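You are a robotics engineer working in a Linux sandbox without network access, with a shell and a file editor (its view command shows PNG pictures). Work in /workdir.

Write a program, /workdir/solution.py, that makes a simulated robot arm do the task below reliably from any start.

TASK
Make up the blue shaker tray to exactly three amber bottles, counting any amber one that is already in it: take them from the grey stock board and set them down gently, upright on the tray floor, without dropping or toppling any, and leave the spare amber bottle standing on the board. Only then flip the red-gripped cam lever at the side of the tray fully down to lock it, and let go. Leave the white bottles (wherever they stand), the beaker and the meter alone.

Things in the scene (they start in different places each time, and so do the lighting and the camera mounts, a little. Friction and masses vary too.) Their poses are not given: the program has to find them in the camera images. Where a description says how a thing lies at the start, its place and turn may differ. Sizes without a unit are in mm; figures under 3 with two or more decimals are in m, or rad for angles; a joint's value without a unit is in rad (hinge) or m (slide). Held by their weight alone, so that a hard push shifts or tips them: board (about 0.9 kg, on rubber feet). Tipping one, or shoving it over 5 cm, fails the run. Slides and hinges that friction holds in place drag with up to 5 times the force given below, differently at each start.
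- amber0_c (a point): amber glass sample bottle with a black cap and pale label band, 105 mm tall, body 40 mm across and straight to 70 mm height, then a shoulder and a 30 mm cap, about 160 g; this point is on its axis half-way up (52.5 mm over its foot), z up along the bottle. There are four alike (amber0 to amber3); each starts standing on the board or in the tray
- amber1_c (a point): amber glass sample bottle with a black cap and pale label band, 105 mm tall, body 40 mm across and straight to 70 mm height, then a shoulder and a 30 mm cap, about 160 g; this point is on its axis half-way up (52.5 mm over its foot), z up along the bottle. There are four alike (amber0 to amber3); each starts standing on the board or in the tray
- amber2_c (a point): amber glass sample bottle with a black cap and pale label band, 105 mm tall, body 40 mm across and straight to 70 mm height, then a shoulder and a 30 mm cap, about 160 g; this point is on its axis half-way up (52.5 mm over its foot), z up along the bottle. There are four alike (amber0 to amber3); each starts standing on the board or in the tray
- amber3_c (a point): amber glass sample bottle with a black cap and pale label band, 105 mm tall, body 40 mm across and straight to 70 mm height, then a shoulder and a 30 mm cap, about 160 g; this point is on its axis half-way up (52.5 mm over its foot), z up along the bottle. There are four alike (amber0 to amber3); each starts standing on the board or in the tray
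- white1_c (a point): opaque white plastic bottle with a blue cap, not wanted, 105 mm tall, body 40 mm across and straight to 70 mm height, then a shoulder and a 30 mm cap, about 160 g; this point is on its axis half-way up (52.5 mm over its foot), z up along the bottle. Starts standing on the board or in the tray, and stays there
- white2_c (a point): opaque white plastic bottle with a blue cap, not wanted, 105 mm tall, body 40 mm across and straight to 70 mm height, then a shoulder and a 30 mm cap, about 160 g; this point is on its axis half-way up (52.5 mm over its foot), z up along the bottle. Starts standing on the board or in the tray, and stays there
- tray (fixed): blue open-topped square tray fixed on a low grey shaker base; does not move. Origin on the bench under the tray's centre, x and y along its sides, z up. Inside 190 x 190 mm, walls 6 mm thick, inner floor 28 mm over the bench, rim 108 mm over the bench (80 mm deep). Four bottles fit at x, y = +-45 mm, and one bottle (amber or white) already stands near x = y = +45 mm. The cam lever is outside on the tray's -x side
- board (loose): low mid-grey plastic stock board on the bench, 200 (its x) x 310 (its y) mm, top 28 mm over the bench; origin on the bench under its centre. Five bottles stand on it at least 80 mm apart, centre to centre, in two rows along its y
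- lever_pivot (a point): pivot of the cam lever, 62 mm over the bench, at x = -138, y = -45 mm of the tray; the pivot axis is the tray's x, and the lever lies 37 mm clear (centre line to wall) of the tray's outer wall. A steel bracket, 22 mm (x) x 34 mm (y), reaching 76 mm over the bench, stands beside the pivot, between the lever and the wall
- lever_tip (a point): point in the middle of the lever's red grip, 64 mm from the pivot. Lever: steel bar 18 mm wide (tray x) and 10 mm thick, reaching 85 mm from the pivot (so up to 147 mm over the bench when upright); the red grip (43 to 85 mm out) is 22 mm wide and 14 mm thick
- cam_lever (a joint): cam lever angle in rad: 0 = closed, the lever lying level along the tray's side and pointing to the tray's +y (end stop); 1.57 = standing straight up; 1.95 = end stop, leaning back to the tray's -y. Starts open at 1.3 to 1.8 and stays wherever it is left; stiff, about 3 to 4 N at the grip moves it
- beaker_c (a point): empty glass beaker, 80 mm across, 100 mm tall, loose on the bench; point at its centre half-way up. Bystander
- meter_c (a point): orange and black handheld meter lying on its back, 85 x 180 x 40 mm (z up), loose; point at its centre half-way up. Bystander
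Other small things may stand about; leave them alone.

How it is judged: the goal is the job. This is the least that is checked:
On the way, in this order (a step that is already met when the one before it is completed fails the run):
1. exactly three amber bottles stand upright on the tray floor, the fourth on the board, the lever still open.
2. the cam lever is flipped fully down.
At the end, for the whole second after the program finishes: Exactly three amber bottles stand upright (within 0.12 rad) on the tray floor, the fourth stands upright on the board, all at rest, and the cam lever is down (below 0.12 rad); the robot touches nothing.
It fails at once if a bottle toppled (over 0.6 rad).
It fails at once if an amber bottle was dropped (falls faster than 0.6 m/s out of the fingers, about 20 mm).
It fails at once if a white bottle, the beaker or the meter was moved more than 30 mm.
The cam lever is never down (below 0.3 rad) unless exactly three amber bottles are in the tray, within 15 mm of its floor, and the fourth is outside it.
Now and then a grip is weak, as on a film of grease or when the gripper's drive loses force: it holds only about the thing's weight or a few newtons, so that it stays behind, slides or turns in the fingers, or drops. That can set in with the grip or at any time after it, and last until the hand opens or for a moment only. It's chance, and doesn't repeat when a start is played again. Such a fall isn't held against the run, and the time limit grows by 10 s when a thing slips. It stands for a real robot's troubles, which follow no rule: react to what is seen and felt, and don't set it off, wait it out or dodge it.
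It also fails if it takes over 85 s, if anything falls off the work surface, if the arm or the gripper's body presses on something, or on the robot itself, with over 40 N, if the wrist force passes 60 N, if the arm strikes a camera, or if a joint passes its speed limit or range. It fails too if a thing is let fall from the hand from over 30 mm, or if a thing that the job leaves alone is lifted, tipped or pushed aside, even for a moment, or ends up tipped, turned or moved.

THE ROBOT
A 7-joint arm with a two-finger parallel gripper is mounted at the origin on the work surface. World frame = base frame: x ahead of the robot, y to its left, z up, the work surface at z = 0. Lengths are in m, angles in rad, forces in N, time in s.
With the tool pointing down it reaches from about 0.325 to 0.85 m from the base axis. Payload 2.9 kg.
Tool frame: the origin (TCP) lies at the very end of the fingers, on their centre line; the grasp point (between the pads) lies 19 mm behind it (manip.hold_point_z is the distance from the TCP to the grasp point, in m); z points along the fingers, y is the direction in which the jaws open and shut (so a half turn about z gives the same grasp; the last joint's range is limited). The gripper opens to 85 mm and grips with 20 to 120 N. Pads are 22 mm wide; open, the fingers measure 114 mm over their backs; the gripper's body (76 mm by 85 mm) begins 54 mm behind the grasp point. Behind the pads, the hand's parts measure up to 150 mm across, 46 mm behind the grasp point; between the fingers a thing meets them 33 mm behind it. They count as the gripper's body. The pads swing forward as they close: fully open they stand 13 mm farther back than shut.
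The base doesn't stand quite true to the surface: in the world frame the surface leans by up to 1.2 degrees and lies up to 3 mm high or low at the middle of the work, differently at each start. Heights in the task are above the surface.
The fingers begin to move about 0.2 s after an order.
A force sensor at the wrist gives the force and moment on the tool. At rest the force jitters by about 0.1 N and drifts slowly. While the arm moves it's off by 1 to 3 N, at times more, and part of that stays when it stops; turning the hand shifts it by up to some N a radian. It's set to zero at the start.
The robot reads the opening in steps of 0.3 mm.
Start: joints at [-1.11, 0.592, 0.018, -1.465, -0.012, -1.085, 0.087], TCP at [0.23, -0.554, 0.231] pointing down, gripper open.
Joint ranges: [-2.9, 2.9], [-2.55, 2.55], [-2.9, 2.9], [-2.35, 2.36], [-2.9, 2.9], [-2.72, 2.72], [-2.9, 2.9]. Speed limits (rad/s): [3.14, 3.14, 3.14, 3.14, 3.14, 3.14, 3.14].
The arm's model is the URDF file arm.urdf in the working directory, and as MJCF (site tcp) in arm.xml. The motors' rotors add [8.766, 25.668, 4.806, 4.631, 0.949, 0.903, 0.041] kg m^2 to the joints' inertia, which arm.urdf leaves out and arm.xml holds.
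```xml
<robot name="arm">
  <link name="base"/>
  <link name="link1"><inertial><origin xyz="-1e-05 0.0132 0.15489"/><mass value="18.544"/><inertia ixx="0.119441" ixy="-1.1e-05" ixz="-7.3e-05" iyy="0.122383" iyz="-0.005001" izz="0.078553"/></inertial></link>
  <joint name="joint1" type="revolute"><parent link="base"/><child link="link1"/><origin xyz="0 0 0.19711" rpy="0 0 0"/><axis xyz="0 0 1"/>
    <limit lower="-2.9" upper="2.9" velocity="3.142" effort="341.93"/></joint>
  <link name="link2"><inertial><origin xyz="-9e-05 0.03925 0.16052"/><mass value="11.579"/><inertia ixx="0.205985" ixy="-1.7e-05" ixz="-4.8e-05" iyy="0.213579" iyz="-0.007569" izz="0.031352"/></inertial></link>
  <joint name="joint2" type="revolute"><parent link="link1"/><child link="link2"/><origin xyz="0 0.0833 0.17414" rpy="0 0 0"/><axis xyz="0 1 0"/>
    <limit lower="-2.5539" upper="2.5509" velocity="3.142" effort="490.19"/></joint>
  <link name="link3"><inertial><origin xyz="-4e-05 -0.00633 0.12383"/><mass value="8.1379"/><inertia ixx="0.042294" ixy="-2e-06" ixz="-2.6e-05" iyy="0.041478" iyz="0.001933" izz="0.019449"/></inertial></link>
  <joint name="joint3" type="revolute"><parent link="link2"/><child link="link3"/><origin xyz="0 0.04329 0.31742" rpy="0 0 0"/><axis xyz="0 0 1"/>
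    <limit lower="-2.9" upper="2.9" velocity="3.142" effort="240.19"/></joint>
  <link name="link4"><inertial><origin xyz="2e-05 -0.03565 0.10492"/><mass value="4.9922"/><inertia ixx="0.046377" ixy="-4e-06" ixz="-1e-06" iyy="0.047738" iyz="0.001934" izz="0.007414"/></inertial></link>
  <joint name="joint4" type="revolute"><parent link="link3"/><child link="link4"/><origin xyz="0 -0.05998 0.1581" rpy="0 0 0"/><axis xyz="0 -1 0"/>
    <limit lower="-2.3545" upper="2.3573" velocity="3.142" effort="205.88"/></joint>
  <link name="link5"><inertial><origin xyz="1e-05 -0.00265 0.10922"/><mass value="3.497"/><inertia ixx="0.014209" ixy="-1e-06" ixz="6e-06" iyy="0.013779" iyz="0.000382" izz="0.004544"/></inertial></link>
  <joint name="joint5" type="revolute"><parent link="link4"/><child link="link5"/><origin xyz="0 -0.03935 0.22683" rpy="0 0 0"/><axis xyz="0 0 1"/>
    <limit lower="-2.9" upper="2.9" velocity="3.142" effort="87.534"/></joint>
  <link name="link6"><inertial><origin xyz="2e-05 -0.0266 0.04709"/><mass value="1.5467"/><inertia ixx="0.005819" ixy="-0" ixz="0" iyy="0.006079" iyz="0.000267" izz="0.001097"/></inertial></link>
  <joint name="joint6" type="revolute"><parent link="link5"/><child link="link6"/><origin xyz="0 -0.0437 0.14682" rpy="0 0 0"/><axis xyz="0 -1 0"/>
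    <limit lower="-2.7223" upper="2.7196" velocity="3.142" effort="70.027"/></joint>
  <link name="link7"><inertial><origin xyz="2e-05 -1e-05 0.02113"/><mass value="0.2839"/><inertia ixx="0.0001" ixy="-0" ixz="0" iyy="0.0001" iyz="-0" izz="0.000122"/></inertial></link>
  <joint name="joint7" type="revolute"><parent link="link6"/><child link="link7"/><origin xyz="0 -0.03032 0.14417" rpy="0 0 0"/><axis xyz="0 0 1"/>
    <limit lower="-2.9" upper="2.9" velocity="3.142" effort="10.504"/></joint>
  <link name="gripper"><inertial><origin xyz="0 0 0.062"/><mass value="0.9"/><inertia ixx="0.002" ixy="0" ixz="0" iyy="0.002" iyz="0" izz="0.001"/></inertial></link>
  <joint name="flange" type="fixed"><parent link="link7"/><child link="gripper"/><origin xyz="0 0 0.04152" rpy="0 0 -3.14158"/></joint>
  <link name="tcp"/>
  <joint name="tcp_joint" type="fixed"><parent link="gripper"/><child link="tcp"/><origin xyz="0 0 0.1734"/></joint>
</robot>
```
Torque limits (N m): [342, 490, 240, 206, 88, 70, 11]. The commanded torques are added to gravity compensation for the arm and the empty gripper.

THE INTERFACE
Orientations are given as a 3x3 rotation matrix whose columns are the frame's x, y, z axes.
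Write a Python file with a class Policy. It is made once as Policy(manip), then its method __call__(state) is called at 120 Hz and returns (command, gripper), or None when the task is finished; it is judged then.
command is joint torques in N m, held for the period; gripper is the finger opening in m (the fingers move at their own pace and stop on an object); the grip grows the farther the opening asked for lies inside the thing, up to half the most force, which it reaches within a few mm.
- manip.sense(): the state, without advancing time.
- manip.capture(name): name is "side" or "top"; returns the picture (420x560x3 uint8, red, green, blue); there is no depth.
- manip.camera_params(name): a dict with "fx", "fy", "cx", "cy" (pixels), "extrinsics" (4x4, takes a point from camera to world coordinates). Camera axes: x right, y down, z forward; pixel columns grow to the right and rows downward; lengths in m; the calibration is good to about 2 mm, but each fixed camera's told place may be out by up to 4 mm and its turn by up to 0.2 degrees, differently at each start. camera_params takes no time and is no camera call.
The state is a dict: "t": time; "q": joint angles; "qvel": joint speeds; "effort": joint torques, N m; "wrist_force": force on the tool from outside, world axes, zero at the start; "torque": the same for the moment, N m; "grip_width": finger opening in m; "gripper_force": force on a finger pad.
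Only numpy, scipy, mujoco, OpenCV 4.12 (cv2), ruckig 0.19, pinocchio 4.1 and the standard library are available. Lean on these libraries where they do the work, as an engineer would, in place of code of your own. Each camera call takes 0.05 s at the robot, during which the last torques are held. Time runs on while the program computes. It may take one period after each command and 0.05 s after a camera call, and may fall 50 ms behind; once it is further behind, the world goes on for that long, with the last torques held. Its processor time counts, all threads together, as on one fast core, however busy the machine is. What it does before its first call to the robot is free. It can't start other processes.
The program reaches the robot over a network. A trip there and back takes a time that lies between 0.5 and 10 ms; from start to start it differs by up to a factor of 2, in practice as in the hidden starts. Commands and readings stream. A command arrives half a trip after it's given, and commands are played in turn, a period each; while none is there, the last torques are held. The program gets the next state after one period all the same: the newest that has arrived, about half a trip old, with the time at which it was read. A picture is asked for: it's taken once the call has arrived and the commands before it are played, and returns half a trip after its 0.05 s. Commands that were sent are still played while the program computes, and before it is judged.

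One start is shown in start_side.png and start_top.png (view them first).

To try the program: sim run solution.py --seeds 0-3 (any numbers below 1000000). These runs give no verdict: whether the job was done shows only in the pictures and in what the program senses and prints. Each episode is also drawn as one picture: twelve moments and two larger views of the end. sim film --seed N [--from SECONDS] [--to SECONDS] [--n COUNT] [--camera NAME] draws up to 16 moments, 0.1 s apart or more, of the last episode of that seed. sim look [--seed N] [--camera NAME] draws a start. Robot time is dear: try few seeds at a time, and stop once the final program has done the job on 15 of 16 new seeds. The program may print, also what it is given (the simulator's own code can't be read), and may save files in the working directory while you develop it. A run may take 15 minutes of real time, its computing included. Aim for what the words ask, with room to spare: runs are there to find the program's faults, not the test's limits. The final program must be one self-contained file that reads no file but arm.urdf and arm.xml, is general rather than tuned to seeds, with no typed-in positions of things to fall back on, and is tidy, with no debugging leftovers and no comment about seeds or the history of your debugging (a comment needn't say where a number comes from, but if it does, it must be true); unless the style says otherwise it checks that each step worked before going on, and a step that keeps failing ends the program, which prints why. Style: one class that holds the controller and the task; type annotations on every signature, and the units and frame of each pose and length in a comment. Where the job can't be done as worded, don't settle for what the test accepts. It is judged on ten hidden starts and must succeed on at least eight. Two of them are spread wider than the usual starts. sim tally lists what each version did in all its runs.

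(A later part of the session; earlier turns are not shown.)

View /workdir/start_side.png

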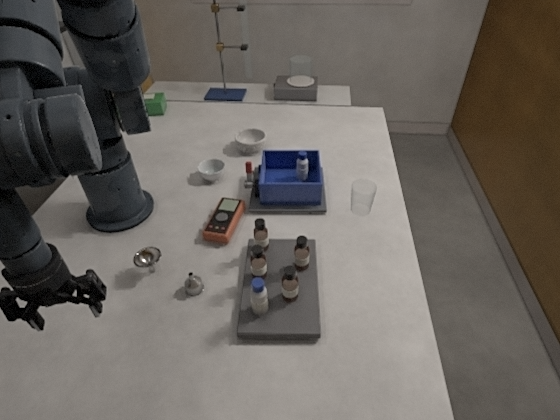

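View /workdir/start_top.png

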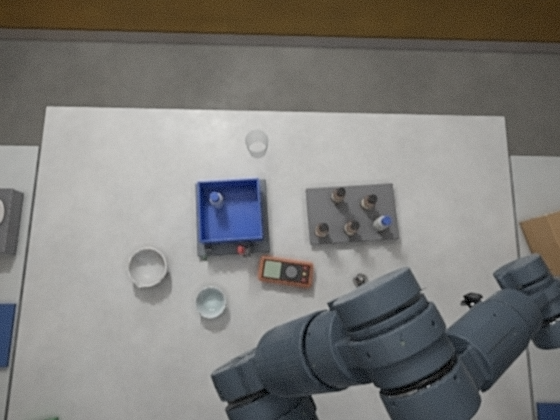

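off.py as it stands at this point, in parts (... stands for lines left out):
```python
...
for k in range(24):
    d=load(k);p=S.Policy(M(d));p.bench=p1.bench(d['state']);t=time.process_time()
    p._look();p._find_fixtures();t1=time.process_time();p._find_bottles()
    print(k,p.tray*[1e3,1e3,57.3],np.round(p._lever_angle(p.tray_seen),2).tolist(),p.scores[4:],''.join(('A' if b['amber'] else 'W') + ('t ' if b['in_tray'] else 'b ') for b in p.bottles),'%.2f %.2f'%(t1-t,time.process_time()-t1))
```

```bash
cd /workdir; python plot.py 8762; cat > grips.py <<'E'
from plot import *
import glob
np.set_printoptions(precision=1,suppress=True,linewidth=200)
for k in sys.argv[1:]:
    L,A=get(k);g=(abs(A['op']-S.SQUEEZE)<1e-6).astype(int);a=np.where(np.diff(g)==1)[0];b=np.r_[np.where(np.diff(g)==-1)[0],len(g)-1]
    for i,j in zip(a,b):
        s=slice(min(i+40,j-1),j);print(k,'t %.1f-%.1f'%(A['t'][i],A['t'][j]),'w',A['grip_width'][s].min()*1e3//.1/10,A['grip_width'][s].max()*1e3//.1/10,'F %.1f %.1f'%(A['gripper_force'][s].min(),A['gripper_force'][s].max()),'z %.1f %.1f'%(A['p'][i,2]*1e3,A['p'][j,2]*1e3),'fz grasp %.1f set %.1f'%(A['f'][i:i+50,2].max(),A['f'][j-30:j+30,2].max()), 'err',(A['p'][i]-A['hand'][i,:3])*1e3)
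E
python grips.py 8762 8764 8767 8766 10158 10678
```

View /workdir/pics/p.png

```text
8762 t 4.2-10.1 w 27.8 27.8 F 59.2 59.8 z 114.3 114.3 fz grasp 6.2 set 2.8 err [0.4 0.5 0.3]
8762 t 14.6-20.3 w 27.8 27.8 F 59.1 60.3 z 114.4 114.3 fz grasp 7.2 set 3.5 err [0.6 0.  0.4]
8762 t 24.8-31.2 w 27.8 27.8 F 58.9 59.6 z 114.4 114.5 fz grasp 4.8 set 3.6 err [0.6 0.4 0.4]
8764 t 3.8-9.4 w 28.1 28.1 F 59.1 59.6 z 114.5 114.3 fz grasp 4.6 set 6.0 err [ 0.6 -0.4  0.5]
8764 t 13.7-19.3 w 28.1 28.1 F 59.1 59.8 z 114.4 114.3 fz grasp 5.4 set 6.1 err [ 0.6 -0.3  0.4]
8767 t 4.5-10.4 w 27.8 27.8 F 59.0 60.1 z 114.2 114.2 fz grasp 4.5 set 4.8 err [-0.   1.   0.2]
8767 t 14.9-20.9 w 27.8 27.8 F 59.0 59.9 z 114.6 114.6 fz grasp 6.7 set 3.7 err [ 0.8 -0.2  0.6]
8766 t 4.0-9.2 w 28.1 28.1 F 59.2 59.7 z 114.2 114.2 fz grasp 7.1 set 5.8 err [0.4 0.4 0.2]
8766 t 13.4-19.0 w 28.1 28.1 F 59.1 59.6 z 114.4 114.3 fz grasp 5.4 set 6.4 err [ 0.7 -0.1  0.4]
8766 t 23.9-29.4 w 28.1 28.1 F 59.1 59.7 z 114.4 114.4 fz grasp 6.2 set 5.0 err [ 0.7 -0.1  0.4]
10158 t 4.2-10.1 w 28.1 28.1 F 59.0 59.5 z 114.4 114.3 fz grasp 4.8 set 4.5 err [0.6 0.1 0.4]
10158 t 14.8-21.2 w 28.1 28.1 F 59.1 59.4 z 114.3 114.1 fz grasp 4.3 set 5.2 err [0.1 1.3 0.3]
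10678 t 4.1-9.8 w 27.8 27.8 F 59.1 59.9 z 114.6 114.5 fz grasp 6.8 set 5.5 err [ 0.8 -0.2  0.6]
10678 t 14.3-20.5 w 27.8 27.8 F 59.1 60.3 z 114.3 114.2 fz grasp 5.6 set 4.4 err [0.8 0.9 0.3]
```

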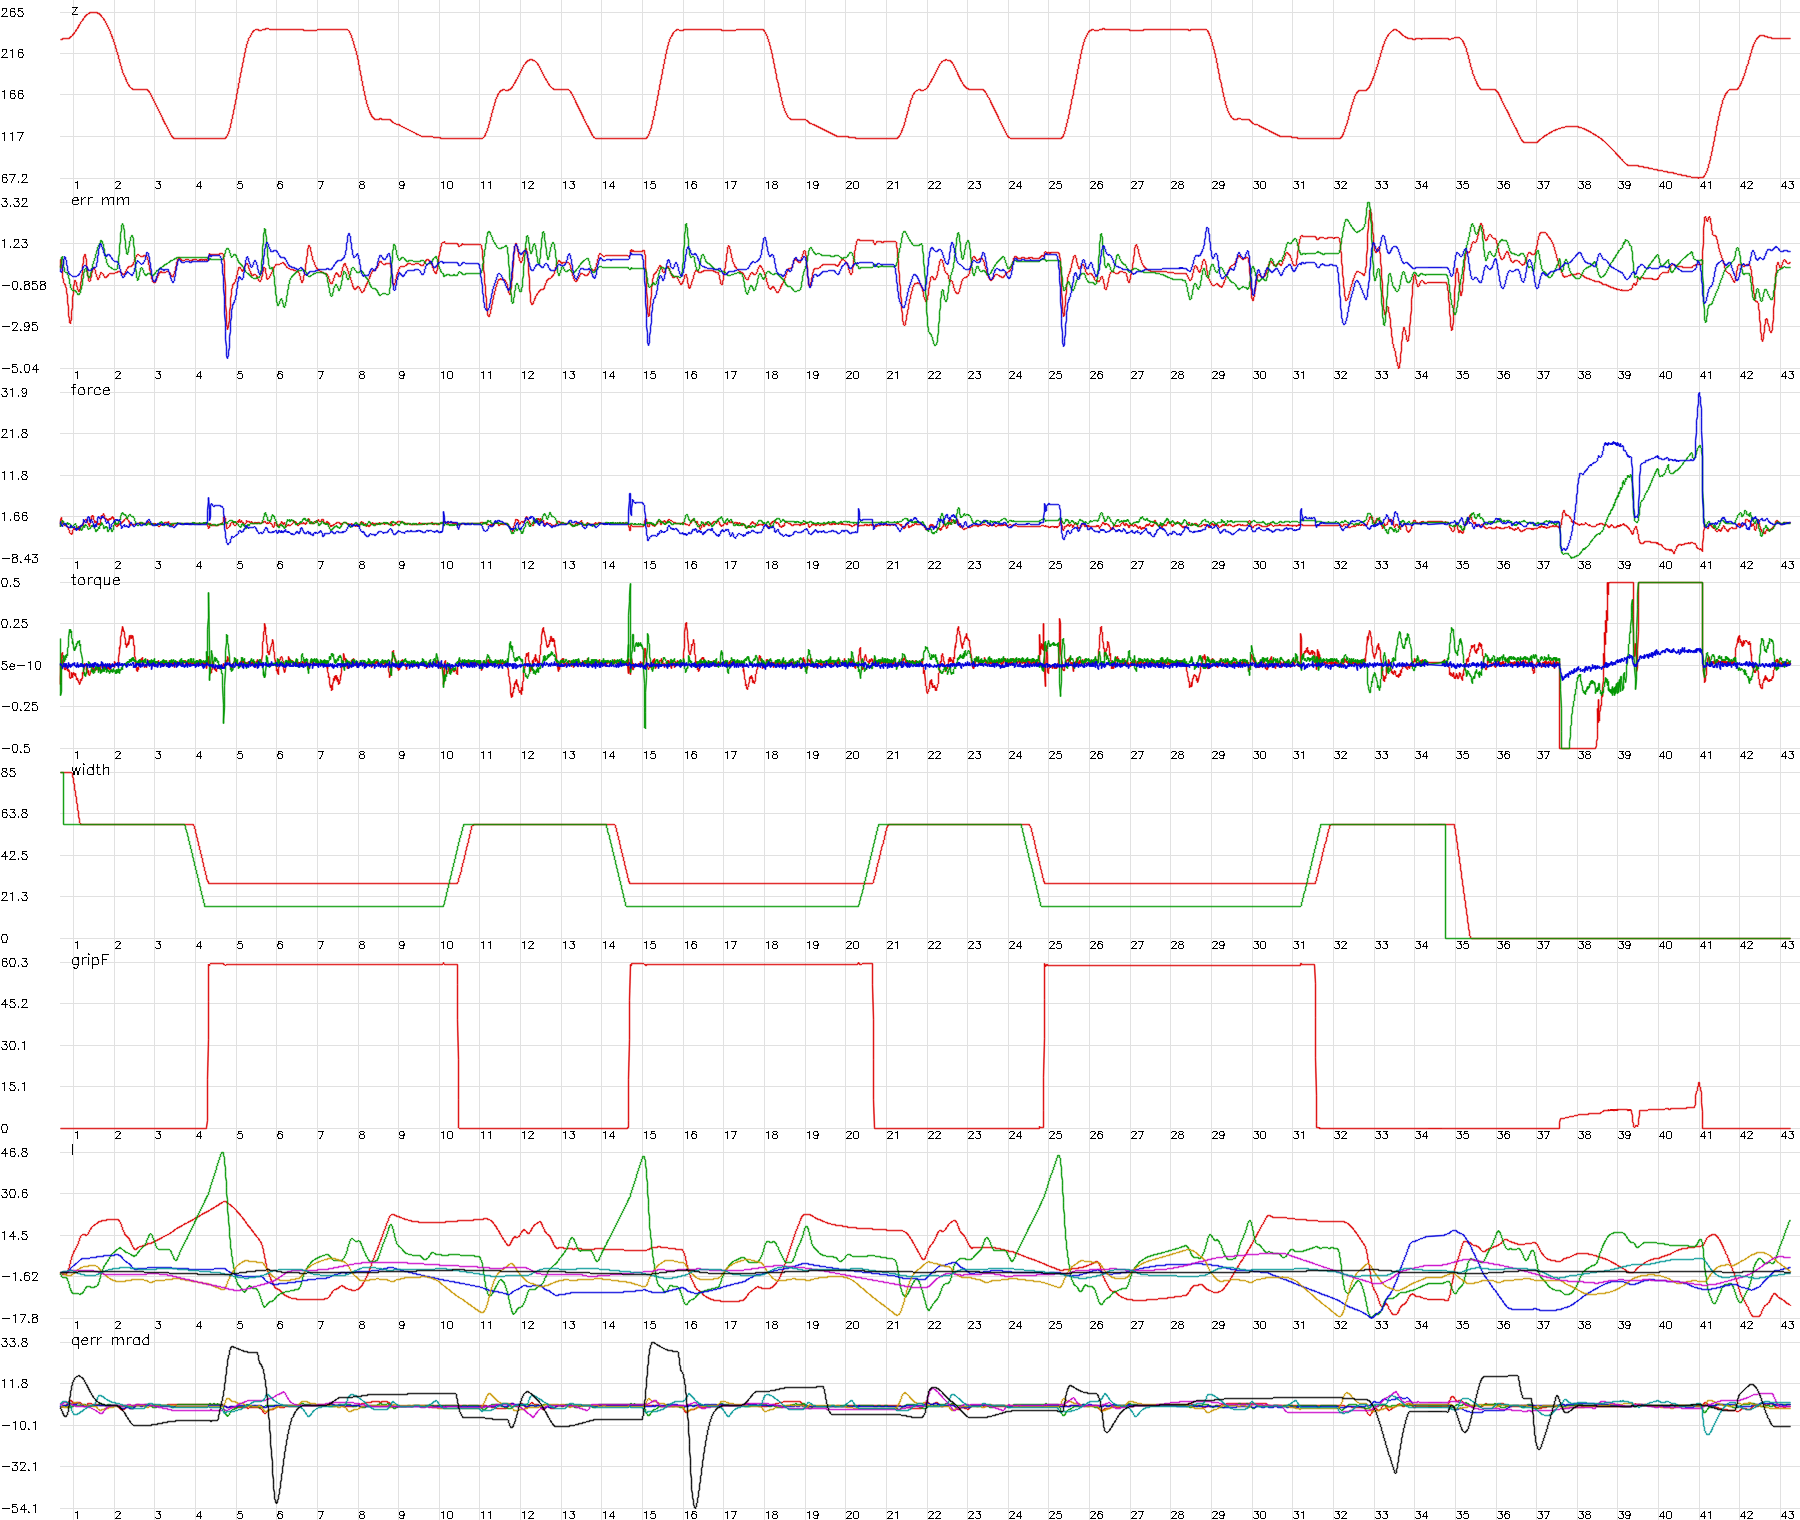

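```bash
cd /workdir; python -c "
from plot import *
np.set_printoptions(precision=2,suppress=True,linewidth=200)
L,A=get(8762)
for z in (.068,.114,.244,.3):
  for R in (.28,.30,.325,.8,.85,.88,.9):
    p=S.Policy(None);p.q_ref=A['q'][0].copy();p.skew=np.zeros(3);h=A['hand'][20].copy();g=np.array([R,0,z,-1.57])
    for s in np.linspace(0,1,300): p._aim(h+(g-h)*s)
    print(z,R,p.q_ref,np.linalg.norm(p._tcp_pose(p.q_ref)[0]-g[:3]).round(4))
print(A['hand'][20])
"; python plot.py 10678 13 22
```

View /workdir/pics/p.png

```text
0.068 0.28 [ 0.15  0.46  0.02 -2.52 -0.06 -0.16  0.23] 0.0
0.068 0.3 [ 0.14  0.47  0.02 -2.47 -0.05 -0.2   0.2 ] 0.0
0.068 0.325 [ 0.13  0.49  0.02 -2.4  -0.04 -0.25  0.18] 0.0
0.068 0.8 [ 0.05  1.19  0.02 -0.69 -0.02 -1.25  0.07] 0.0
0.068 0.85 [ 0.05  1.44  0.02 -0.15 -0.02 -1.55  0.06] 0.0035
0.068 0.88 [ 27.79  28.7    0.02   7.73 -19.51 -15.61  18.71] 0.7091
0.068 0.9 [  9.44  36.22   0.02  64.75  22.58 -42.79 -33.85] 0.4614
0.114 0.28 [ 0.15  0.31  0.02 -2.48 -0.02 -0.35  0.19] 0.0
0.114 0.3 [ 0.14  0.33  0.02 -2.43 -0.02 -0.38  0.17] 0.0
0.114 0.325 [ 0.13  0.36  0.02 -2.37 -0.02 -0.41  0.16] 0.0
0.114 0.8 [ 0.05  1.15  0.02 -0.66 -0.02 -1.33  0.06] 0.0
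0.114 0.85 [ 0.06  1.57  0.02  0.27 -0.02 -1.84  0.05] 0.0135
0.114 0.88 [-12.68  20.42   0.02  75.67  28.25 -35.86   9.31] 0.0388
0.114 0.9 [ 0.05  1.34  0.02 -0.26 -0.02 -1.54  0.05] 0.0621
0.244 0.28 [ 0.15 -0.02  0.02 -2.3   0.   -0.86  0.17] 0.0
0.244 0.3 [ 0.14  0.02  0.02 -2.26 -0.   -0.86  0.16] 0.0
0.244 0.325 [ 0.13  0.07  0.02 -2.2  -0.   -0.87  0.15] 0.0
0.244 0.8 [ 0.05  1.1   0.02 -0.42 -0.02 -1.62  0.06] 0.0
0.244 0.85 [ 0.08  1.31  0.02  0.14 -0.28 -2.22 -0.3 ] 0.1669
0.244 0.88 [ 0.05  1.01  0.02 -0.62 -0.02 -1.51  0.07] 0.1024
0.244 0.9 [  -97.87   405.93     0.02 -1048.33   495.13  -829.81  -667.62] 1.1896
0.3 0.28 [ 0.15 -0.11  0.02 -2.2   0.   -1.05  0.16] 0.0
0.3 0.3 [ 0.14 -0.06  0.02 -2.16  0.   -1.05  0.15] 0.0
0.3 0.325 [ 0.12 -0.01  0.02 -2.11  0.   -1.04  0.14] 0.0
0.3 0.8 [ 0.06  1.19  0.02 -0.06 -0.02 -1.88  0.06] 0.0001
0.3 0.85 [110.81  73.65   0.02 117.76 318.41 -91.74  20.58] 0.4103
0.3 0.88 [-239.51   58.77    0.02 -113.9   229.25 -113.74   81.08] 0.972
0.3 0.9 [-138.17   96.03    0.02  158.26 -194.8   443.56 -351.81] 0.2384
[ 0.23 -0.55  0.23 -2.75]
```

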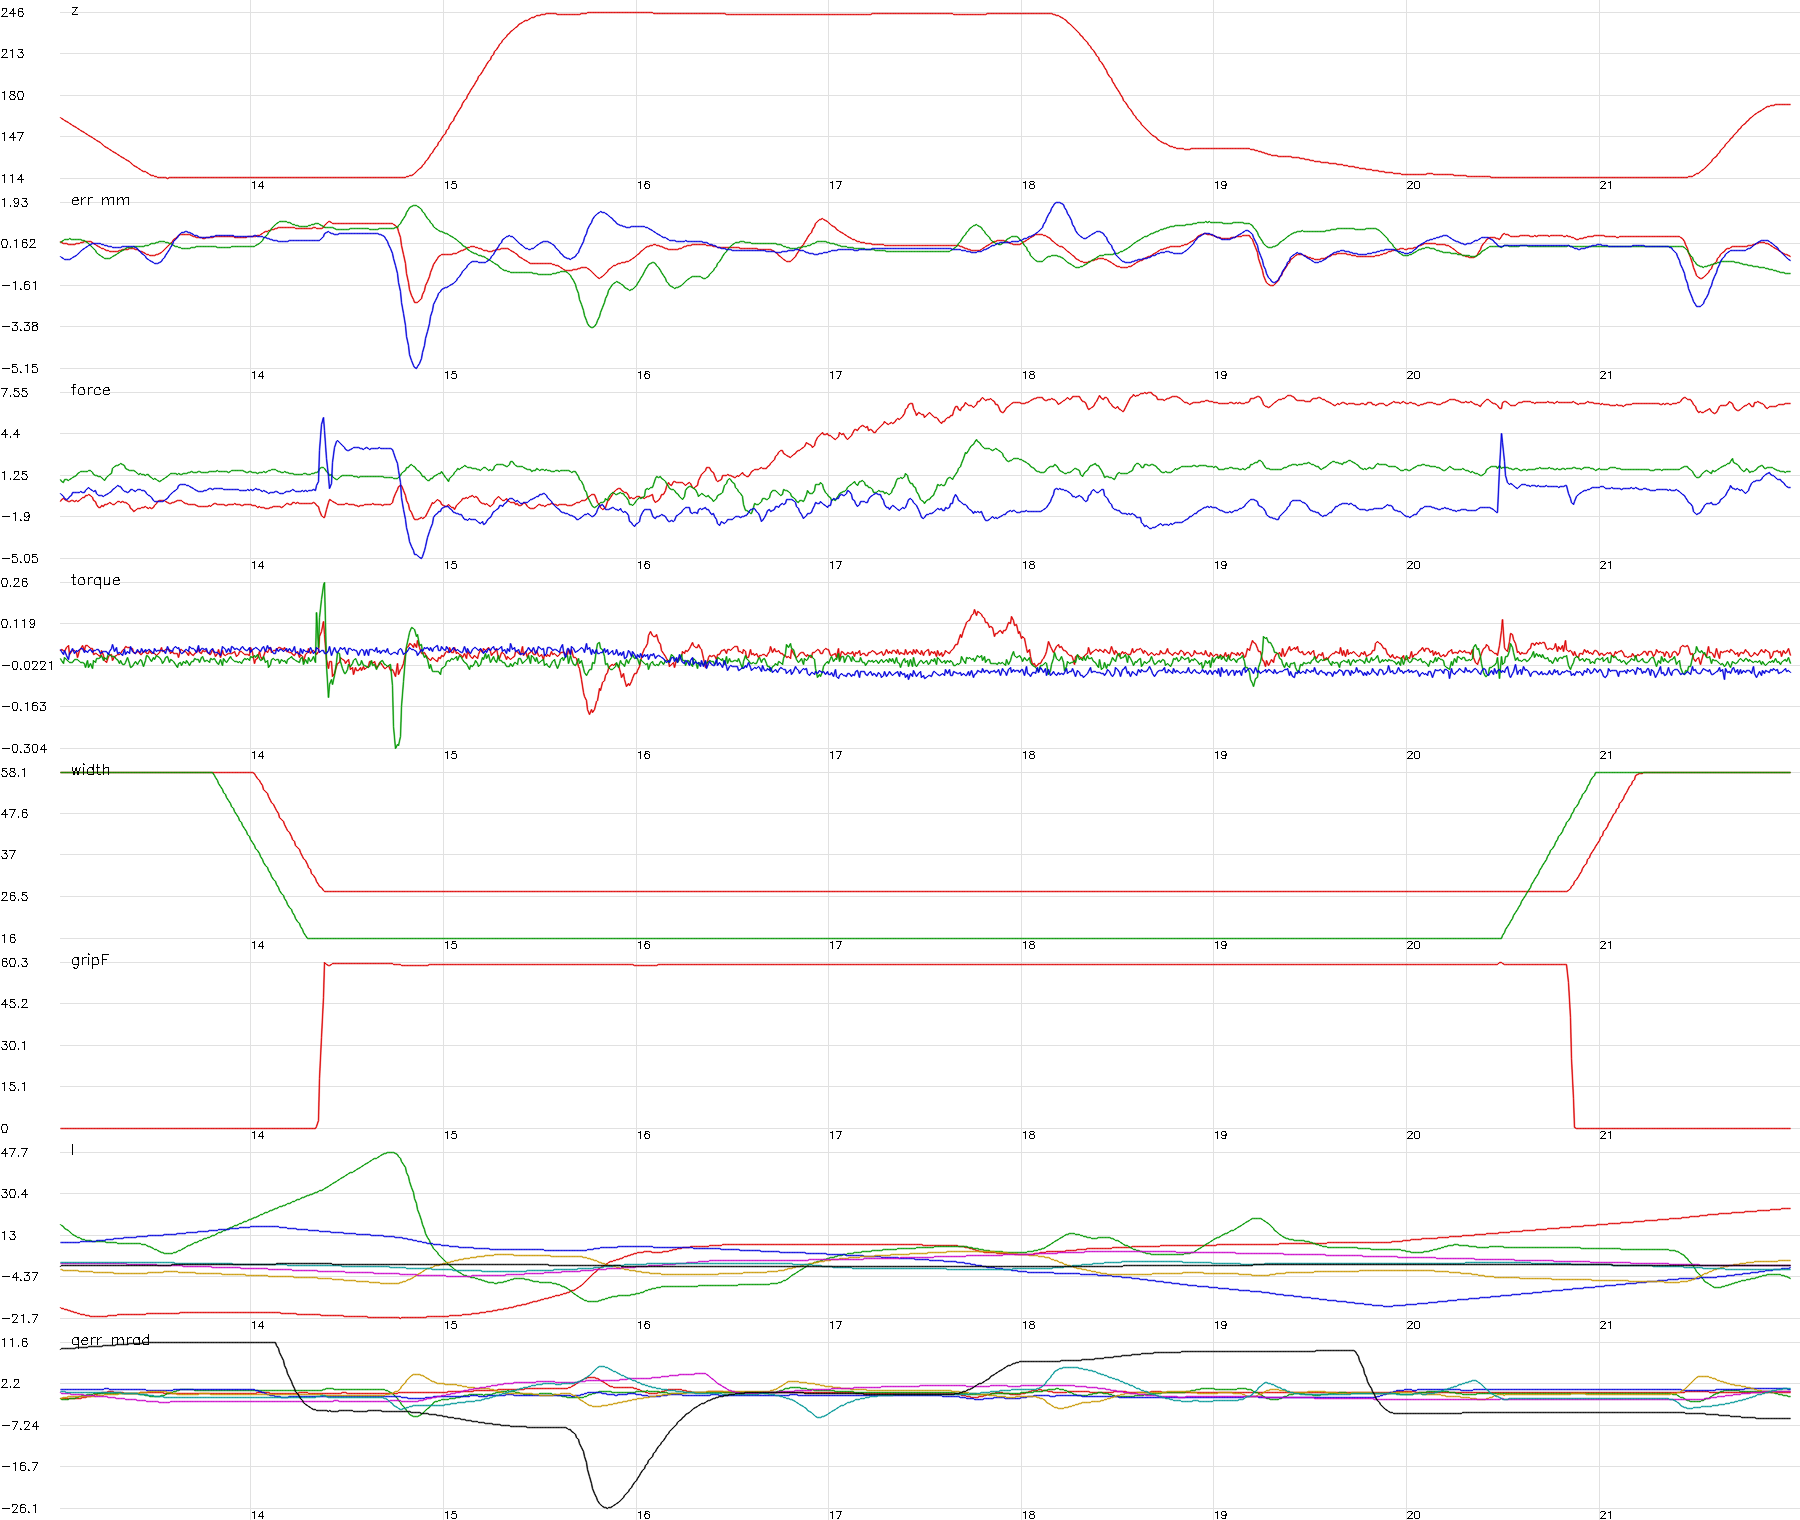

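```bash
cd /workdir; cat > edit.py <<'E'
import re
s=open('solution.py').read()
def between(a,b,new):
    global s
    i=s.index(a);j=s.index(b,i) if b else len(s);s=s[:i]+new+s[j:]
def rep(a,b):
    global s
    assert s.count(a)==1,(a,s.count(a));s=s.replace(a,b)

between('Array = np','class Policy','''Array = np.ndarray
View = dict[str, Array]     # "image"; "projection": bench (m) to pixels; "eye": bench xyz (m)
Bottle = dict[str, Any]     # "xy": bench (m); "amber": bool; "on": a key of FOOT_Z
Limits = tuple[float, float]        # speed (m/s), acceleration (m/s^2)
Test = Callable[[], bool]
Steps = Generator[None, None, Any]  # yields once per control period

# The robot.
DT = 1 / 120                # s, control period
BANDWIDTH = 20.0            # rad/s, joint servo
FRICTION = np.array([20.0, 38.0, 14.0, 14.0, 5.0, 6.0, 0.7])  # N m, fed forward
REACH = (0.325, 0.85)       # m from the base axis
SHOULDER_Z = 0.371          # m, base frame
HAND_LENGTH = 0.359         # m, wrist to TCP
ARM_SPAN = (0.375, 0.825)   # m, shoulder to wrist, short of a folded or straight elbow
FINGER_THICKNESS = 0.0145   # m, pad to back
TIP_THICKNESS = 0.009       # m, the same at the very end of a finger
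FAST, CAREFUL, NEARING, FEELING, TOUCHING = (0.6, 1.6), (0.25, 0.8), (0.1, 0.6), (0.025, 0.3), (0.009, 0.3)

# The scene, m.  Heights are over the bench unless said otherwise.
UP = np.array([0.0, 0.0, 1.0])
FLOOR = 0.028               # the board's top and the tray's floor
FOOT_Z = {"tray": FLOOR, "board": FLOOR, "bench": 0.0}
RIM = 0.108
TRAY_FOOT = 0.018           # where the blue walls meet the shaker base
TRAY_INNER, TRAY_OUTER = 0.095, 0.101       # half widths
BOARD_HALF = (0.100, 0.155)                 # half sizes along the board's x and y
BODY_RADIUS, CAP_RADIUS = 0.020, 0.0145
BOTTLE_HEIGHT, CAP_BOTTOM = 0.105, 0.083    # over the bottle's foot
LABEL = (0.018, 0.048)                      # edges of the label band, over the bottle's foot
PIVOT = np.array([-0.138, -0.045, 0.062])   # of the lever, tray frame
GRIP_HALF_THICKNESS = 0.007                 # of the lever's red grip
LEVER_BACK_STOP = 1.95      # rad
WHITES, AMBERS, WANTED = 2, 4, 3

# The plan, m.
OPENING, SQUEEZE = 0.058, 0.016     # finger openings asked for beside and on a cap
GRASP_HEIGHT = CAP_BOTTOM + 0.003   # TCP over the bottle's foot; keeps the fingers above the rim
SAG = 0.020                         # how far a cap can slide before it leaves the pads
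CLEAR_Z = FLOOR + BOTTLE_HEIGHT + 0.040     # TCP height at which the empty hand clears everything
CARRY_Z = FLOOR + BOTTLE_HEIGHT + GRASP_HEIGHT + SAG + 0.005   # the same with a bottle
SLOT_RANGE = 0.056          # bottles are set down within +- this of the tray's centre
PUSH_RADIUS = 0.066         # from the pivot to where the fingertip bears on the lever
MAX_MISHAPS = 3             # failed transfers after which the program gives up


''')
between('        self.hand = np.zeros(4) ','        self.steps =','''        self.hand = np.zeros(4)          # commanded hand pose
        self.tilt = np.zeros(3)          # rad, rotation vector of the hand off vertical, bench axes
        self.park = np.zeros(4)          # hand pose in which the arm hides nothing
        self.views: dict[str, View] = {}
        self.tray = np.zeros(3)          # planar pose, from both cameras
        self.tray_seen = np.zeros(3)     # planar pose, as the top camera has it
        self.board_seen = np.zeros(3)    # planar pose, as the top camera has it
        self.parallax = np.zeros(2)      # m, bench xy by the side camera less that by the top one
        self.bottles: list[Bottle] = []  # those known to be standing
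''')
between('    def _task(','    # ---------------------------------------------------------------- motion','''    def _task(self) -> Steps:
        yield from self._level()
        self._look()
        self._find_fixtures()
        self._find_bottles()
        yield from self._fill_tray()
        yield from self._lock_lever()
        print("Done: three amber bottles stand in the tray and the lever is down.")

    def _ambers(self, on: str) -> list[Bottle]:
        return [bottle for bottle in self.bottles if bottle["amber"] and bottle["on"] == on]

    def _step_back_and_look(self) -> Steps:
        yield from self._travel(self.park)
        yield from self._wait(0.2)
        self._look()

    def _fill_tray(self) -> Steps:
        """Transfer bottles until the cameras confirm three amber ones in the tray and one spare."""
        for _ in range(MAX_MISHAPS + 1):
            while len(self._ambers("tray")) < WANTED:
                if not (yield from self._transfer()):
                    break
            yield from self._step_back_and_look()
            self._find_bottles()
            if len(self._ambers("tray")) == WANTED and len(self._ambers("board")) == AMBERS - WANTED:
                return
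        raise RuntimeError("the tray could not be made up to three amber bottles; the lever is left open")

    def _transfer(self) -> Steps:
        """Move one amber bottle into the tray; returns whether it was felt to arrive."""
        slot = self._free_slot()
        bottle = min(self._ambers("bench") or self._ambers("board"), key=lambda b: self._pick_cost(b, slot))
        self.bottles = [other for other in self.bottles if other is not bottle]
        arrived = (yield from self._pick(bottle)) and (yield from self._carry(slot))
        if self.opening < OPENING:
            yield from self._set_fingers(OPENING)
        yield from self._move_z(max(self.hand[2], CLEAR_Z), CAREFUL)
        if arrived:
            self.bottles.append({"xy": slot, "amber": True, "on": "tray"})
        else:
            print("A bottle was missed or slipped; looking again.")
        return arrived

    def _pick(self, bottle: Bottle) -> Steps:
        """Grip a bottle by its cap and lift it; returns whether it came up in a firm grip."""
        foot = FOOT_Z[bottle["on"]]
        self.opening = OPENING
        yield from self._travel([*bottle["xy"], CLEAR_Z, self._jaw_heading(bottle["xy"], foot)])
        if (yield from self._move_z(foot + GRASP_HEIGHT, NEARING, self._contact(8.0))):
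            return False
        yield from self._wait(0.1)
        yield from self._set_fingers(SQUEEZE)
        if not self._firm():
            return False
        if not (yield from self._move_z(CARRY_Z, CAREFUL, lambda: not self._firm())):
            return True
        yield from self._wait(0.15)
        if self._holding():
            yield from self._set_down(foot)
        return False

    def _carry(self, slot: Array) -> Steps:
        """Take the held bottle to a slot (bench xy, m); returns whether it is standing there."""
        yield from self._move([*slot, CARRY_Z, self._jaw_heading(slot, FLOOR)], CAREFUL)
        return self._holding() and (yield from self._set_down(FLOOR))

    def _set_down(self, foot: float) -> Steps:
        """Lower the held bottle until it meets a surface at height foot (m); returns whether held."""
        level = foot + GRASP_HEIGHT
        yield from self._move_z(min(self.hand[2], level + SAG + 0.004), CAREFUL)
        yield from self._wait(0.15)
        touched = self._contact(4.0)
        for z, limits in ((level + 0.003, FEELING), (level - 0.005, TOUCHING)):
            if (yield from self._move_z(z, limits, lambda: touched() or not self._holding())):
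                break
        return self._holding()

    def _holding(self) -> bool:
        return abs(self.state["grip_width"] - 2 * CAP_RADIUS) < 0.005

    def _firm(self) -> bool:
        return self._holding() and self.state["gripper_force"] > 20.0

    def _free_slot(self) -> Array:
        """A place in the tray (bench xy, m) with room to walls and bottles, towards a corner."""
        axis = np.linspace(-SLOT_RANGE, SLOT_RANGE, 29)
        local = self._grid(axis, axis, [0.0])
        slots = self._place(self.tray, local)[:, :2]
        to_wall = TRAY_INNER - BODY_RADIUS - np.abs(local).max(axis=1)
        to_bottle = self._distance(slots, np.array([b["xy"] for b in self.bottles])) - 2 * BODY_RADIUS
        best = np.argmax(np.minimum(1.8 * to_wall, to_bottle) + 0.5 * np.abs(local[:, :2]).min(axis=1))
        if to_bottle[best] < 0.012:
            raise RuntimeError("there is no room left in the tray")
        return slots[best]

    def _pick_cost(self, bottle: Bottle, slot: Array) -> float:
        """Length of the carry (m), plus penalties for passing over bottles and for a long reach."""
        way = np.linspace(bottle["xy"], slot, 40)
        others = np.array([other["xy"] for other in self.bottles if other is not bottle])
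        return float(np.linalg.norm(slot - bottle["xy"])
                     + 3.0 * max(0.05 - self._distance(way, others).min(), 0.0)
                     + 10.0 * max(np.linalg.norm(bottle["xy"]) - (REACH[1] - 0.06), 0.0))

    @staticmethod
    def _distance(points: Array, others: Array) -> Array:
        """Distance (m) from each of points (..., 2) to the nearest of others (M, 2)."""
        return np.linalg.norm(points[..., None, :] - others, axis=-1).min(axis=-1)

    def _neutral_yaw(self, xy: Array) -> float:
        """Hand yaw at bench xy (m) that leaves the last joint as it is when parked."""
        return float(self.park[3] + np.arctan2(xy[1], xy[0]) - np.arctan2(self.park[1], self.park[0]))

    def _jaw_heading(self, xy: Array, foot: float) -> float:
        """Hand yaw that keeps open fingers clear round a bottle at bench xy, foot height foot (m)."""
        obstacles = np.array([bottle["xy"] for bottle in self.bottles])
        if foot + GRASP_HEIGHT < RIM:
            across = np.linspace(-1.0, 1.0, 15) * (TRAY_OUTER - CAP_RADIUS)
            obstacles = np.vstack([obstacles, self._place(self.tray, self._grid(across, across, [0.0]))[:, :2]])
        yaws = self._neutral_yaw(xy) + np.linspace(-2.0, 2.0, 81)
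        along = (OPENING / 2 + FINGER_THICKNESS) * np.c_[np.cos(yaws), np.sin(yaws)]
        room = self._distance(xy + np.stack([along, -along]), obstacles).min(axis=0)
        return float(yaws[np.argmax(np.minimum(room, 0.060) - 0.004 * np.abs(yaws - self.hand[3]))])

    def _lock_lever(self) -> Steps:
        """Push the lever down until both touch and the cameras say that it is."""
        for press in (28.0, 36.0):
            on_stop = yield from self._push_lever(press)
            yield from self._step_back_and_look()
            if on_stop and self._lever_angle(self.tray_seen)[0] < 0.45:
                return
        raise RuntimeError("the lever would not go fully down")

    def _push_lever(self, press: float) -> Steps:
        """Sweep the lever down with shut fingertips; returns whether it met its stop with press N."""
        def fingertip(angle: float) -> Array:
            """Hand pose that puts the fingertip's edge on the back of the lever at angle (rad)."""
            c, s = np.cos(angle), np.sin(angle)
            offset = [0.0, PUSH_RADIUS * c - GRIP_HALF_THICKNESS * s - TIP_THICKNESS,
                      PUSH_RADIUS * s + GRIP_HALF_THICKNESS * c]
            return np.r_[self._place(self.tray, (PIVOT + offset)[None])[0], yaw]

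        neutral = self._neutral_yaw(self._place(self.tray, PIVOT[None])[0])
        yaw = neutral + (self.tray[2] - neutral) % np.pi - np.pi / 2   # jaws along the tray's y
        first, last = LEVER_BACK_STOP + 0.4, 0.15
        self.opening = 0.0
        yield from self._travel([*fingertip(first)[:2], CLEAR_Z, yaw])
        zero, pressed = self.force.copy(), self._contact(press)
        blocked = ((yield from self._move(fingertip(first), NEARING, self._contact(10.0)))
                   or (yield from self._follow(lambda s: fingertip(first + s * (last - first)),
                                               (first - last) * PUSH_RADIUS, (0.06, 0.3),
                                               lambda: np.linalg.norm(self.force - zero) > press + 12.0)))
        stopped = not blocked and (yield from self._move(fingertip(-last), TOUCHING, pressed))
        gap = self._tcp_pose(self.state["q"])[0][2] - fingertip(0.0)[2]
        yield from self._move_z(CLEAR_Z, CAREFUL)
        return stopped and abs(gap) < 0.006

''')
rep('''self.skew = Rotation.from_matrix(axes''','self.tilt = Rotation.from_matrix(axes')
between('    def _measured_z','        q, jacobian','''    @staticmethod
    def _reach_tilt(hand: Array) -> Array:
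        """Tilt (rotation vector, rad) that a hand pose at the edge of the reach needs; else zero."""
        radius, rise = np.hypot(hand[0], hand[1]), hand[2] + HAND_LENGTH - SHOULDER_Z
        nearest, farthest = np.sqrt(np.maximum(np.square(ARM_SPAN) - rise ** 2, 0.0))
        return (radius - np.clip(radius, nearest, farthest)) / HAND_LENGTH * np.cross(hand[:3], UP) / radius

    def _aim(self, hand: Array) -> None:
        """Advance the joint reference by one period, to the given hand pose."""
        self.hand = hand
        self.tilt += 0.1 * (self._reach_tilt(hand) - self.tilt)
        goal = Rotation.from_rotvec(self.tilt).as_matrix() @ self._down(hand[3])
''')
rep('''        self.a_ref = np.clip(''','''        if np.abs(speed).max() > 2.8 or np.any(np.abs(q) > self.model.jnt_range[:, 1] - 0.02):
            raise RuntimeError("the way leads out of the arm's reach")
        self.a_ref = np.clip(''')
rep('''        self.integral += DT * drift
''','''        if np.abs(self.v_ref).max() > 1e-3:
            self.integral += DT * drift
        else:                            # at rest, stiction would only wind it up
            self.integral *= 0.99
''')
s=s.replace('limits: tuple[float, float]','limits: Limits').replace('stop: Callable[[], bool] |','stop: Test |').replace('-> Callable[[], bool]:','-> Test:')
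rep('self.board = self._climb(lambda trials: self._board_score(trials, 0.004),\n','self.board_seen = self._climb(lambda trials: self._board_score(trials, 0.004),\n     ')
between('    def _on_bottle',None,'''    def _on_bottle(self, name: str, xy: Array, foot: float, points: Array) -> Array:
        """Colours (N, M, 3) at points (M, 3) of bottles standing at bench xy (N, 2), height foot (m)."""
        sight = self.views[name]["eye"][:2] - xy
        return self._colours(name, np.c_[xy, np.arctan2(sight[:, 1], sight[:, 0])], points + foot * UP)

    def _outline_score(self, name: str, xy: Array, foot: float) -> Array:
        """Edge contrast along the outline of bottles standing at bench xy (N, 2), height foot (m)."""
        def outline(grow: float) -> Array:
            cap, body, near = CAP_RADIUS + grow, BODY_RADIUS + grow, np.arange(-80, 81, 20)
            if name == "top":
                arcs = [(cap, BOTTLE_HEIGHT, np.arange(0, 360, 15))] + [(body, z, near) for z in LABEL]
            else:
                arcs = ([(cap, BOTTLE_HEIGHT, near + 180), (cap, CAP_BOTTOM, near)]
                        + [(body, z, near[2:-2]) for z in LABEL]
                        + [(cap, z, (-90, 90)) for z in np.linspace(0.085, 0.103, 5)]
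                        + [(body, z, (-90, 90)) for z in np.linspace(0.020, 0.068, 8)])
            return np.vstack([self._arc(*arc) for arc in arcs])

        step = self._on_bottle(name, xy, foot, outline(0.002)) - self._on_bottle(name, xy, foot, outline(-0.002))
        return self._soften(np.linalg.norm(step * [1.0, 1.5, 1.5], axis=-1)).mean(axis=1)

    def _hue(self, name: str, xy: Array, foot: float, points: Array) -> Array:
        """Median (redness, blueness) per brightness, (N, 2), over points of bottles as above."""
        colour = self._on_bottle(name, xy, foot, points)
        return np.median(colour[..., 1:] / (colour[..., :1] + 0.1), axis=1)

    def _cap_blueness(self, xy: Array, foot: float) -> Array:
        return self._hue("top", xy, foot, self._arc(0.007, BOTTLE_HEIGHT, np.arange(0, 360, 45)))[:, 1]

    def _bottle_score(self, xy: Array, on: str) -> Array:
        """Evidence from colour and outline for a bottle standing at each bench xy (N, 2), m."""
        foot = FOOT_Z[on]
        shoulder = self._hue("top", xy, foot, self._arc(0.0165, 0.055, np.arange(-75, 76, 25)))
        around = self._hue("top", xy, foot, self._arc(0.038, 0.060, np.arange(0, 360, 30)))
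        if on == "tray":
            colour = 0.5 * (around[:, 1] - shoulder[:, 1])
        else:
            flank = self._hue("side", xy + self.parallax, foot, self._arc(0.019, 0.067, (-40, -20, 0, 20, 40)))
            amber = 3.0 * np.sqrt(np.maximum(shoulder[:, 0] - around[:, 0], 0) * (np.maximum(flank[:, 0], 0) + 0.02))
            colour = np.maximum(amber, 0.7 * (self._cap_blueness(xy, foot) - np.maximum(around[:, 1], 0)))
        return (np.minimum(colour, 0.3) + self._outline_score("top", xy, foot)
                + 0.7 * self._outline_score("side", xy + self.parallax, foot))

    def _places(self, on: str) -> Array:
        """Grid of bench xy (N, 2), m, where a bottle could stand on the given surface."""
        def cover(pose: Array, half: Sequence[float]) -> Array:
            return self._place(pose, self._grid(*[np.arange(-h, h, 0.003) for h in half], [0.0]))[:, :2]

        def outside(pose: Array, half: Sequence[float]) -> Array:
            local = self._place(np.array([0.0, 0.0, -pose[2]]), np.c_[places - pose[:2], np.zeros(len(places))])
            return np.any(np.abs(local[:, :2]) > np.add(half, BODY_RADIUS - 0.005), axis=1)

        if on == "tray":
            return cover(self.tray_seen, [TRAY_INNER - BODY_RADIUS] * 2)
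        if on == "board":
            return cover(self.board_seen, np.subtract(BOARD_HALF, 0.010))
        way = self.tray_seen[:2] - self.board_seen[:2]
        between = np.r_[self.board_seen[:2] + way / 2, np.arctan2(way[1], way[0])]
        places = cover(between, (np.linalg.norm(way) / 2, TRAY_OUTER + BODY_RADIUS))
        return places[outside(self.tray_seen, [TRAY_OUTER] * 2) & outside(self.board_seen, BOARD_HALF)]

    def _candidates(self, on: str) -> list[tuple[float, Array, str]]:
        """The likeliest bottles on a surface: (score, bench xy as the top camera has it, surface)."""
        places = self._places(on)
        scores = self._bottle_score(places, on)
        found = []
        for _ in range(AMBERS + WHITES):
            best = np.argmax(scores)
            found.append((float(scores[best]), places[best], on))
            scores[np.linalg.norm(places - places[best], axis=1) < 0.042] = -1.0
        return found

    def _find_bottles(self) -> None:
        """List the standing bottles; all six have to be accounted for."""
        in_tray, on_board = self._candidates("tray"), self._candidates("board")
        if self.bottles:
            known = np.array([bottle["xy"] for bottle in self.bottles])
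            found, rest = [], self._candidates("bench") if len(known) < AMBERS + WHITES else []
            for entry in in_tray + on_board:
                (found if self._distance(self._blend(entry[1], self.parallax), known) < 0.015 else rest).append(entry)
            rest.sort(key=lambda entry: -entry[0])
            self.dbg = ([round(e[0], 2) for e in found], [(round(e[0], 2), e[2], (e[1] * 1e3).round()) for e in rest[:3]])
            found += [entry for entry in rest if entry[0] > 0.45][:AMBERS + WHITES - len(found)]
        else:
            found = in_tray[:1] + on_board[:5]
            self.dbg = ([round(e[0], 2) for e in found], round(in_tray[1][0], 2), round(on_board[5][0], 2))
        found = [entry for entry in found if entry[0] > 0.3]
        if len(found) != AMBERS + WHITES:
            raise RuntimeError(f"{len(found)} of the six bottles can be seen standing; the lever is left open")

        parallax = np.median([
            self._climb(lambda xy: self._outline_score("side", xy, FOOT_Z[on]), place + self.parallax, (0.002, 0.003))
            - self._climb(lambda xy: self._outline_score("top", xy, FOOT_Z[on]), place, (0.0015, 0.0015))
            for _, place, on in found], axis=0)
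        seen = [(self._climb(lambda xy: self._outline_score("top", xy, FOOT_Z[on])
                             + self._outline_score("side", xy + parallax, FOOT_Z[on]), place, (0.002, 0.002)), on)
                for _, place, on in found]
        blueness = np.array([self._cap_blueness(xy[None], FOOT_Z[on])[0] for xy, on in seen])
        bluest_amber, palest_white = np.sort(blueness)[AMBERS - 1:AMBERS + 1]
        self.dbg += (round(bluest_amber, 2), round(palest_white, 2))
        if palest_white - bluest_amber < 0.05:
            raise RuntimeError("the amber bottles cannot be told from the white ones")
        self.bottles = [{"xy": self._blend(xy, parallax), "amber": bool(blue <= bluest_amber), "on": on}
                        for (xy, on), blue in zip(seen, blueness)]
''')
open('solution.py','w').write(s)
E
cp solution.py v1.py; python edit.py
python - <<'E'
s=open('/workdir/wrap.txt').read()
s=s.replace("('t' if b['in_tray'] else 'b')","b['on'][:2]").replace("        r = super()._find_bottles(*a, **k)\n","        try: r = super()._find_bottles(*a, **k)\n        finally: print(getattr(self,'dbg',''))\n").replace("board=self.board","board=self.board_seen")
s=s.replace("    def __call__","""    def _push_lever(self, press):
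        n = len(self.log['rows']); r = yield from super()._push_lever(press)
        z = min(self._tcp_pose(x['q'])[0][2] for x in self.log['rows'][n:][::2])
        print('lever', r, 'z %.1f' % (z * 1e3)); return r
    def __call__""")
open('/workdir/wrap.txt','w').write(s)
s=open('/workdir/off.py').read().replace("p.scores[4:]","p.dbg").replace("('t ' if b['in_tray'] else 'b ')","b['on'][0]+' '")
open('/workdir/off.py','w').write(s)
E
python off.py; python -c "
from plot import *
np.set_printoptions(precision=2,suppress=True,linewidth=200)
L,A=get(8762)
for z in (.062,.114,.244):
  for R in (.28,.325,.8,.85,.9):
    p=S.Policy(None);p.q_ref=A['q'][0].copy();p.hand=h=A['hand'][20].copy();p.park=h;p.tilt=S.Rotation.from_matrix(p._tcp_pose(p.q_ref)[1]@p._down(h[3]).T).as_rotvec();p.hand[:3]=p._tcp_pose(p.q_ref)[0];v=0
    for g in (p._travel([R,0,.173,-1.57]),p._move_z(z,S.CAREFUL),p._move([.55,.3,z,-1],S.CAREFUL) if 0 else []):
      for _ in g: v=max(v,abs(p.v_ref).max())
    print(z,R,p.q_ref,p.tilt,round(v,2))
"
```

```text
0 [531.9 283.8  -7.6] [1.4, 0.52] ([0.77, 0.84, 0.78, 0.61, 0.59, 0.59], 0.37, 0.23, np.float32(0.11), np.float32(0.62)) At Wb Wb Ab Ab Ab  0.21 0.18
1 [ 567.7 -254.1    7.2] [1.45, 0.56] ([0.77, 0.78, 0.75, 0.74, 0.73, 0.66], 0.29, 0.23, np.float32(0.12), np.float32(0.6)) At Ab Wb Wb Ab Ab  0.23 0.18
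2 [ 561.5 -293.9    1.7] [1.65, 0.69] ([0.83, 0.73, 0.66, 0.65, 0.57, 0.56], 0.24, 0.27, np.float32(0.01), np.float32(0.58)) Wt Wb Ab Ab Ab Ab  0.18 0.16
3 [598.4 255.7  -6.9] [1.5, 0.44] ([0.66, 0.77, 0.77, 0.73, 0.7, 0.7], 0.34, 0.29, np.float32(0.12), np.float32(0.63)) At Wb Wb Ab Ab Ab  0.20 0.16
4 [574.5 166.5  -7.2] [1.5, 0.53] ([0.7, 0.77, 0.71, 0.71, 0.68, 0.67], 0.24, 0.21, np.float32(0.07), np.float32(0.51)) At Wb Ab Wb Ab Ab  0.20 0.16
5 [ 537.5 -102.3   -3.4] [1.7, 0.6] ([0.79, 0.78, 0.72, 0.63, 0.54, 0.46], 0.26, 0.28, np.float32(0.05), np.float32(0.62)) At Wb Wb Ab Ab Ab  0.20 0.17
6 [527.8 276.5  -1.5] [1.7, 0.54] ([0.57, 0.71, 0.69, 0.67, 0.66, 0.65], 0.21, 0.23, np.float32(-0.02), np.float32(0.42)) Wt Wb Ab Ab Ab Ab  0.21 0.16
7 [ 540.9 -263.     5. ] [1.35, 0.41] ([0.76, 0.77, 0.72, 0.66, 0.56, 0.5], 0.26, 0.22, np.float32(0.14), np.float32(0.6)) At Wb Wb Ab Ab Ab  0.19 0.16
8 [579.5 236.8   4.6] [1.5, 0.65] ([0.66, 0.81, 0.8, 0.74, 0.67, 0.64], 0.23, 0.23, np.float32(0.11), np.float32(0.57)) At Wb Ab Wb Ab Ab  0.19 0.16
9 [ 596.5 -292.4   -4.2] [1.6, 0.74] ([0.75, 0.75, 0.67, 0.67, 0.64, 0.49], 0.39, 0.25, np.float32(0.1), np.float32(0.53)) At Wb Ab Wb Ab Ab  0.20 0.16
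10 [ 569.2 -139.9   -6.5] [1.8, 0.74] ([0.77, 0.85, 0.82, 0.72, 0.71, 0.68], 0.26, 0.27, np.float32(0.06), np.float32(0.56)) At Wb Wb Ab Ab Ab  0.20 0.17
11 [552.5 278.1  -6. ] [1.3, 0.38] ([0.66, 0.75, 0.74, 0.68, 0.61, 0.6], 0.2, 0.24, np.float32(0.17), np.float32(0.64)) At Wb Wb Ab Ab Ab  0.20 0.16
12 [608.9  95.9  -7.9] [1.55, 0.41] ([0.7, 0.83, 0.8, 0.74, 0.72, 0.66], 0.3, 0.23, np.float32(0.13), np.float32(0.66)) At Wb Wb Ab Ab Ab  0.20 0.17
13 [ 603.2 -199.7   -4.8] [1.35, 0.61] ([0.83, 0.73, 0.7, 0.68, 0.54, 0.52], 0.3, 0.29, np.float32(0.14), np.float32(0.45)) At Wb Wb Ab Ab Ab  0.18 0.15
14 [ 573.1 -306.3    6.9] [1.65, 0.71] ([0.7, 0.75, 0.75, 0.72, 0.69, 0.66], 0.42, 0.25, np.float32(0.09), np.float32(0.53)) At Wb Wb Ab Ab Ab  0.19 0.15
15 [491.1 263.8  -8.1] [1.6, 0.59] ([0.69, 0.73, 0.69, 0.56, 0.55, 0.49], 0.22, 0.35, np.float32(0.1), np.float32(0.4)) At Wb Wb Ab Ab Ab  0.19 0.18
16 [549.8 162.1  -2.2] [1.45, 0.47] ([0.64, 0.79, 0.77, 0.65, 0.57, 0.56], 0.24, 0.26, np.float32(0.11), np.float32(0.51)) At Wb Wb Ab Ab Ab  0.23 0.19
17 [ 546.2 -188.    -2.8] [1.6, 0.74] ([0.8, 0.83, 0.8, 0.73, 0.73, 0.69], 0.28, 0.29, np.float32(0.1), np.float32(0.66)) At Wb Wb Ab Ab Ab  0.22 0.17
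18 [ 578.5 -266.9   -7.5] [1.6, 0.69] ([0.72, 0.83, 0.62, 0.55, 0.55, 0.55], 0.34, 0.27, np.float32(-0.0), np.float32(0.49)) Wt Wb Ab Ab Ab Ab  0.22 0.17
19 [ 571.2 -233.9   -7.3] [1.5, 0.53] ([0.82, 0.8, 0.8, 0.68, 0.66, 0.66], 0.3, 0.24, np.float32(0.2), np.float32(0.8)) At Wb Wb Ab Ab Ab  0.23 0.16
20 [ 534.4 -336.4    0.9] [1.55, 0.69] ([0.69, 0.88, 0.82, 0.77, 0.73, 0.71], 0.28, 0.29, np.float32(0.15), np.float32(0.65)) At Wb Wb Ab Ab Ab  0.19 0.16
21 [560.9 300.8  -7.7] [1.65, 0.43] ([0.48, 0.69, 0.58, 0.57, 0.55, 0.53], 0.24, 0.27, np.float32(0.01), np.float32(0.4)) Wt Wb Ab Ab Ab Ab  0.20 0.17
22 [578.5 -97.9   1.9] [1.65, 0.55] ([0.74, 0.67, 0.65, 0.55, 0.46, 0.4], 0.23, 0.29, np.float32(0.03), np.float32(0.57)) Wt Wb Ab Ab Ab Ab  0.20 0.16
23 [551.5 183.8  -6.7] [1.55, 0.63] ([0.81, 0.72, 0.68, 0.67, 0.64, 0.63], 0.32, 0.3, np.float32(0.02), np.float32(0.51)) Wt Wb Ab Ab Ab Ab  0.20 0.16
0.062 0.28 [ 0.11  0.58  0.02 -2.27  0.04 -0.55  0.09] [ 0.    0.25 -0.  ] 1.28
0.062 0.325 [ 0.11  0.56  0.02 -2.27  0.01 -0.44  0.11] [ 0.    0.13 -0.  ] 1.24
0.062 0.8 [ 0.05  1.2   0.02 -0.7  -0.02 -1.24  0.07] [ 0.  0. -0.] 0.83
0.062 0.85 [ 0.05  1.29  0.02 -0.51 -0.02 -1.27  0.06] [-0.   -0.07 -0.  ] 1.25
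0.062 0.9 [ 0.05  1.3   0.02 -0.51 -0.03 -1.12  0.07] [-0.   -0.21 -0.  ] 1.55
0.114 0.28 [ 0.11  0.43  0.02 -2.27  0.03 -0.66  0.1 ] [ 0.    0.22 -0.  ] 1.28
0.114 0.325 [ 0.11  0.41  0.02 -2.27  0.01 -0.56  0.12] [ 0.   0.1 -0. ] 1.24
0.114 0.8 [ 0.05  1.15  0.02 -0.66 -0.02 -1.33  0.06] [ 0.  0. -0.] 0.83
0.114 0.85 [ 0.05  1.22  0.02 -0.51 -0.02 -1.32  0.06] [-0.   -0.09 -0.  ] 1.25
0.114 0.9 [ 0.05  1.23  0.02 -0.51 -0.03 -1.17  0.07] [-0.   -0.23 -0.  ] 1.55
0.244 0.28 [ 0.14  0.01  0.02 -2.27  0.01 -0.91  0.15] [ 0.    0.04 -0.  ] 1.28
0.244 0.325 [ 0.13  0.07  0.02 -2.2  -0.   -0.87  0.15] [ 0.  0. -0.] 1.24
0.244 0.8 [ 0.05  1.06  0.02 -0.5  -0.02 -1.56  0.06] [ 0.   -0.02 -0.  ] 0.83
0.244 0.85 [ 0.05  1.07  0.02 -0.51 -0.03 -1.4   0.06] [-0.   -0.16 -0.  ] 1.25
0.244 0.9 [ 0.05  1.07  0.02 -0.53 -0.04 -1.24  0.07] [-0.  -0.3 -0. ] 1.55
```

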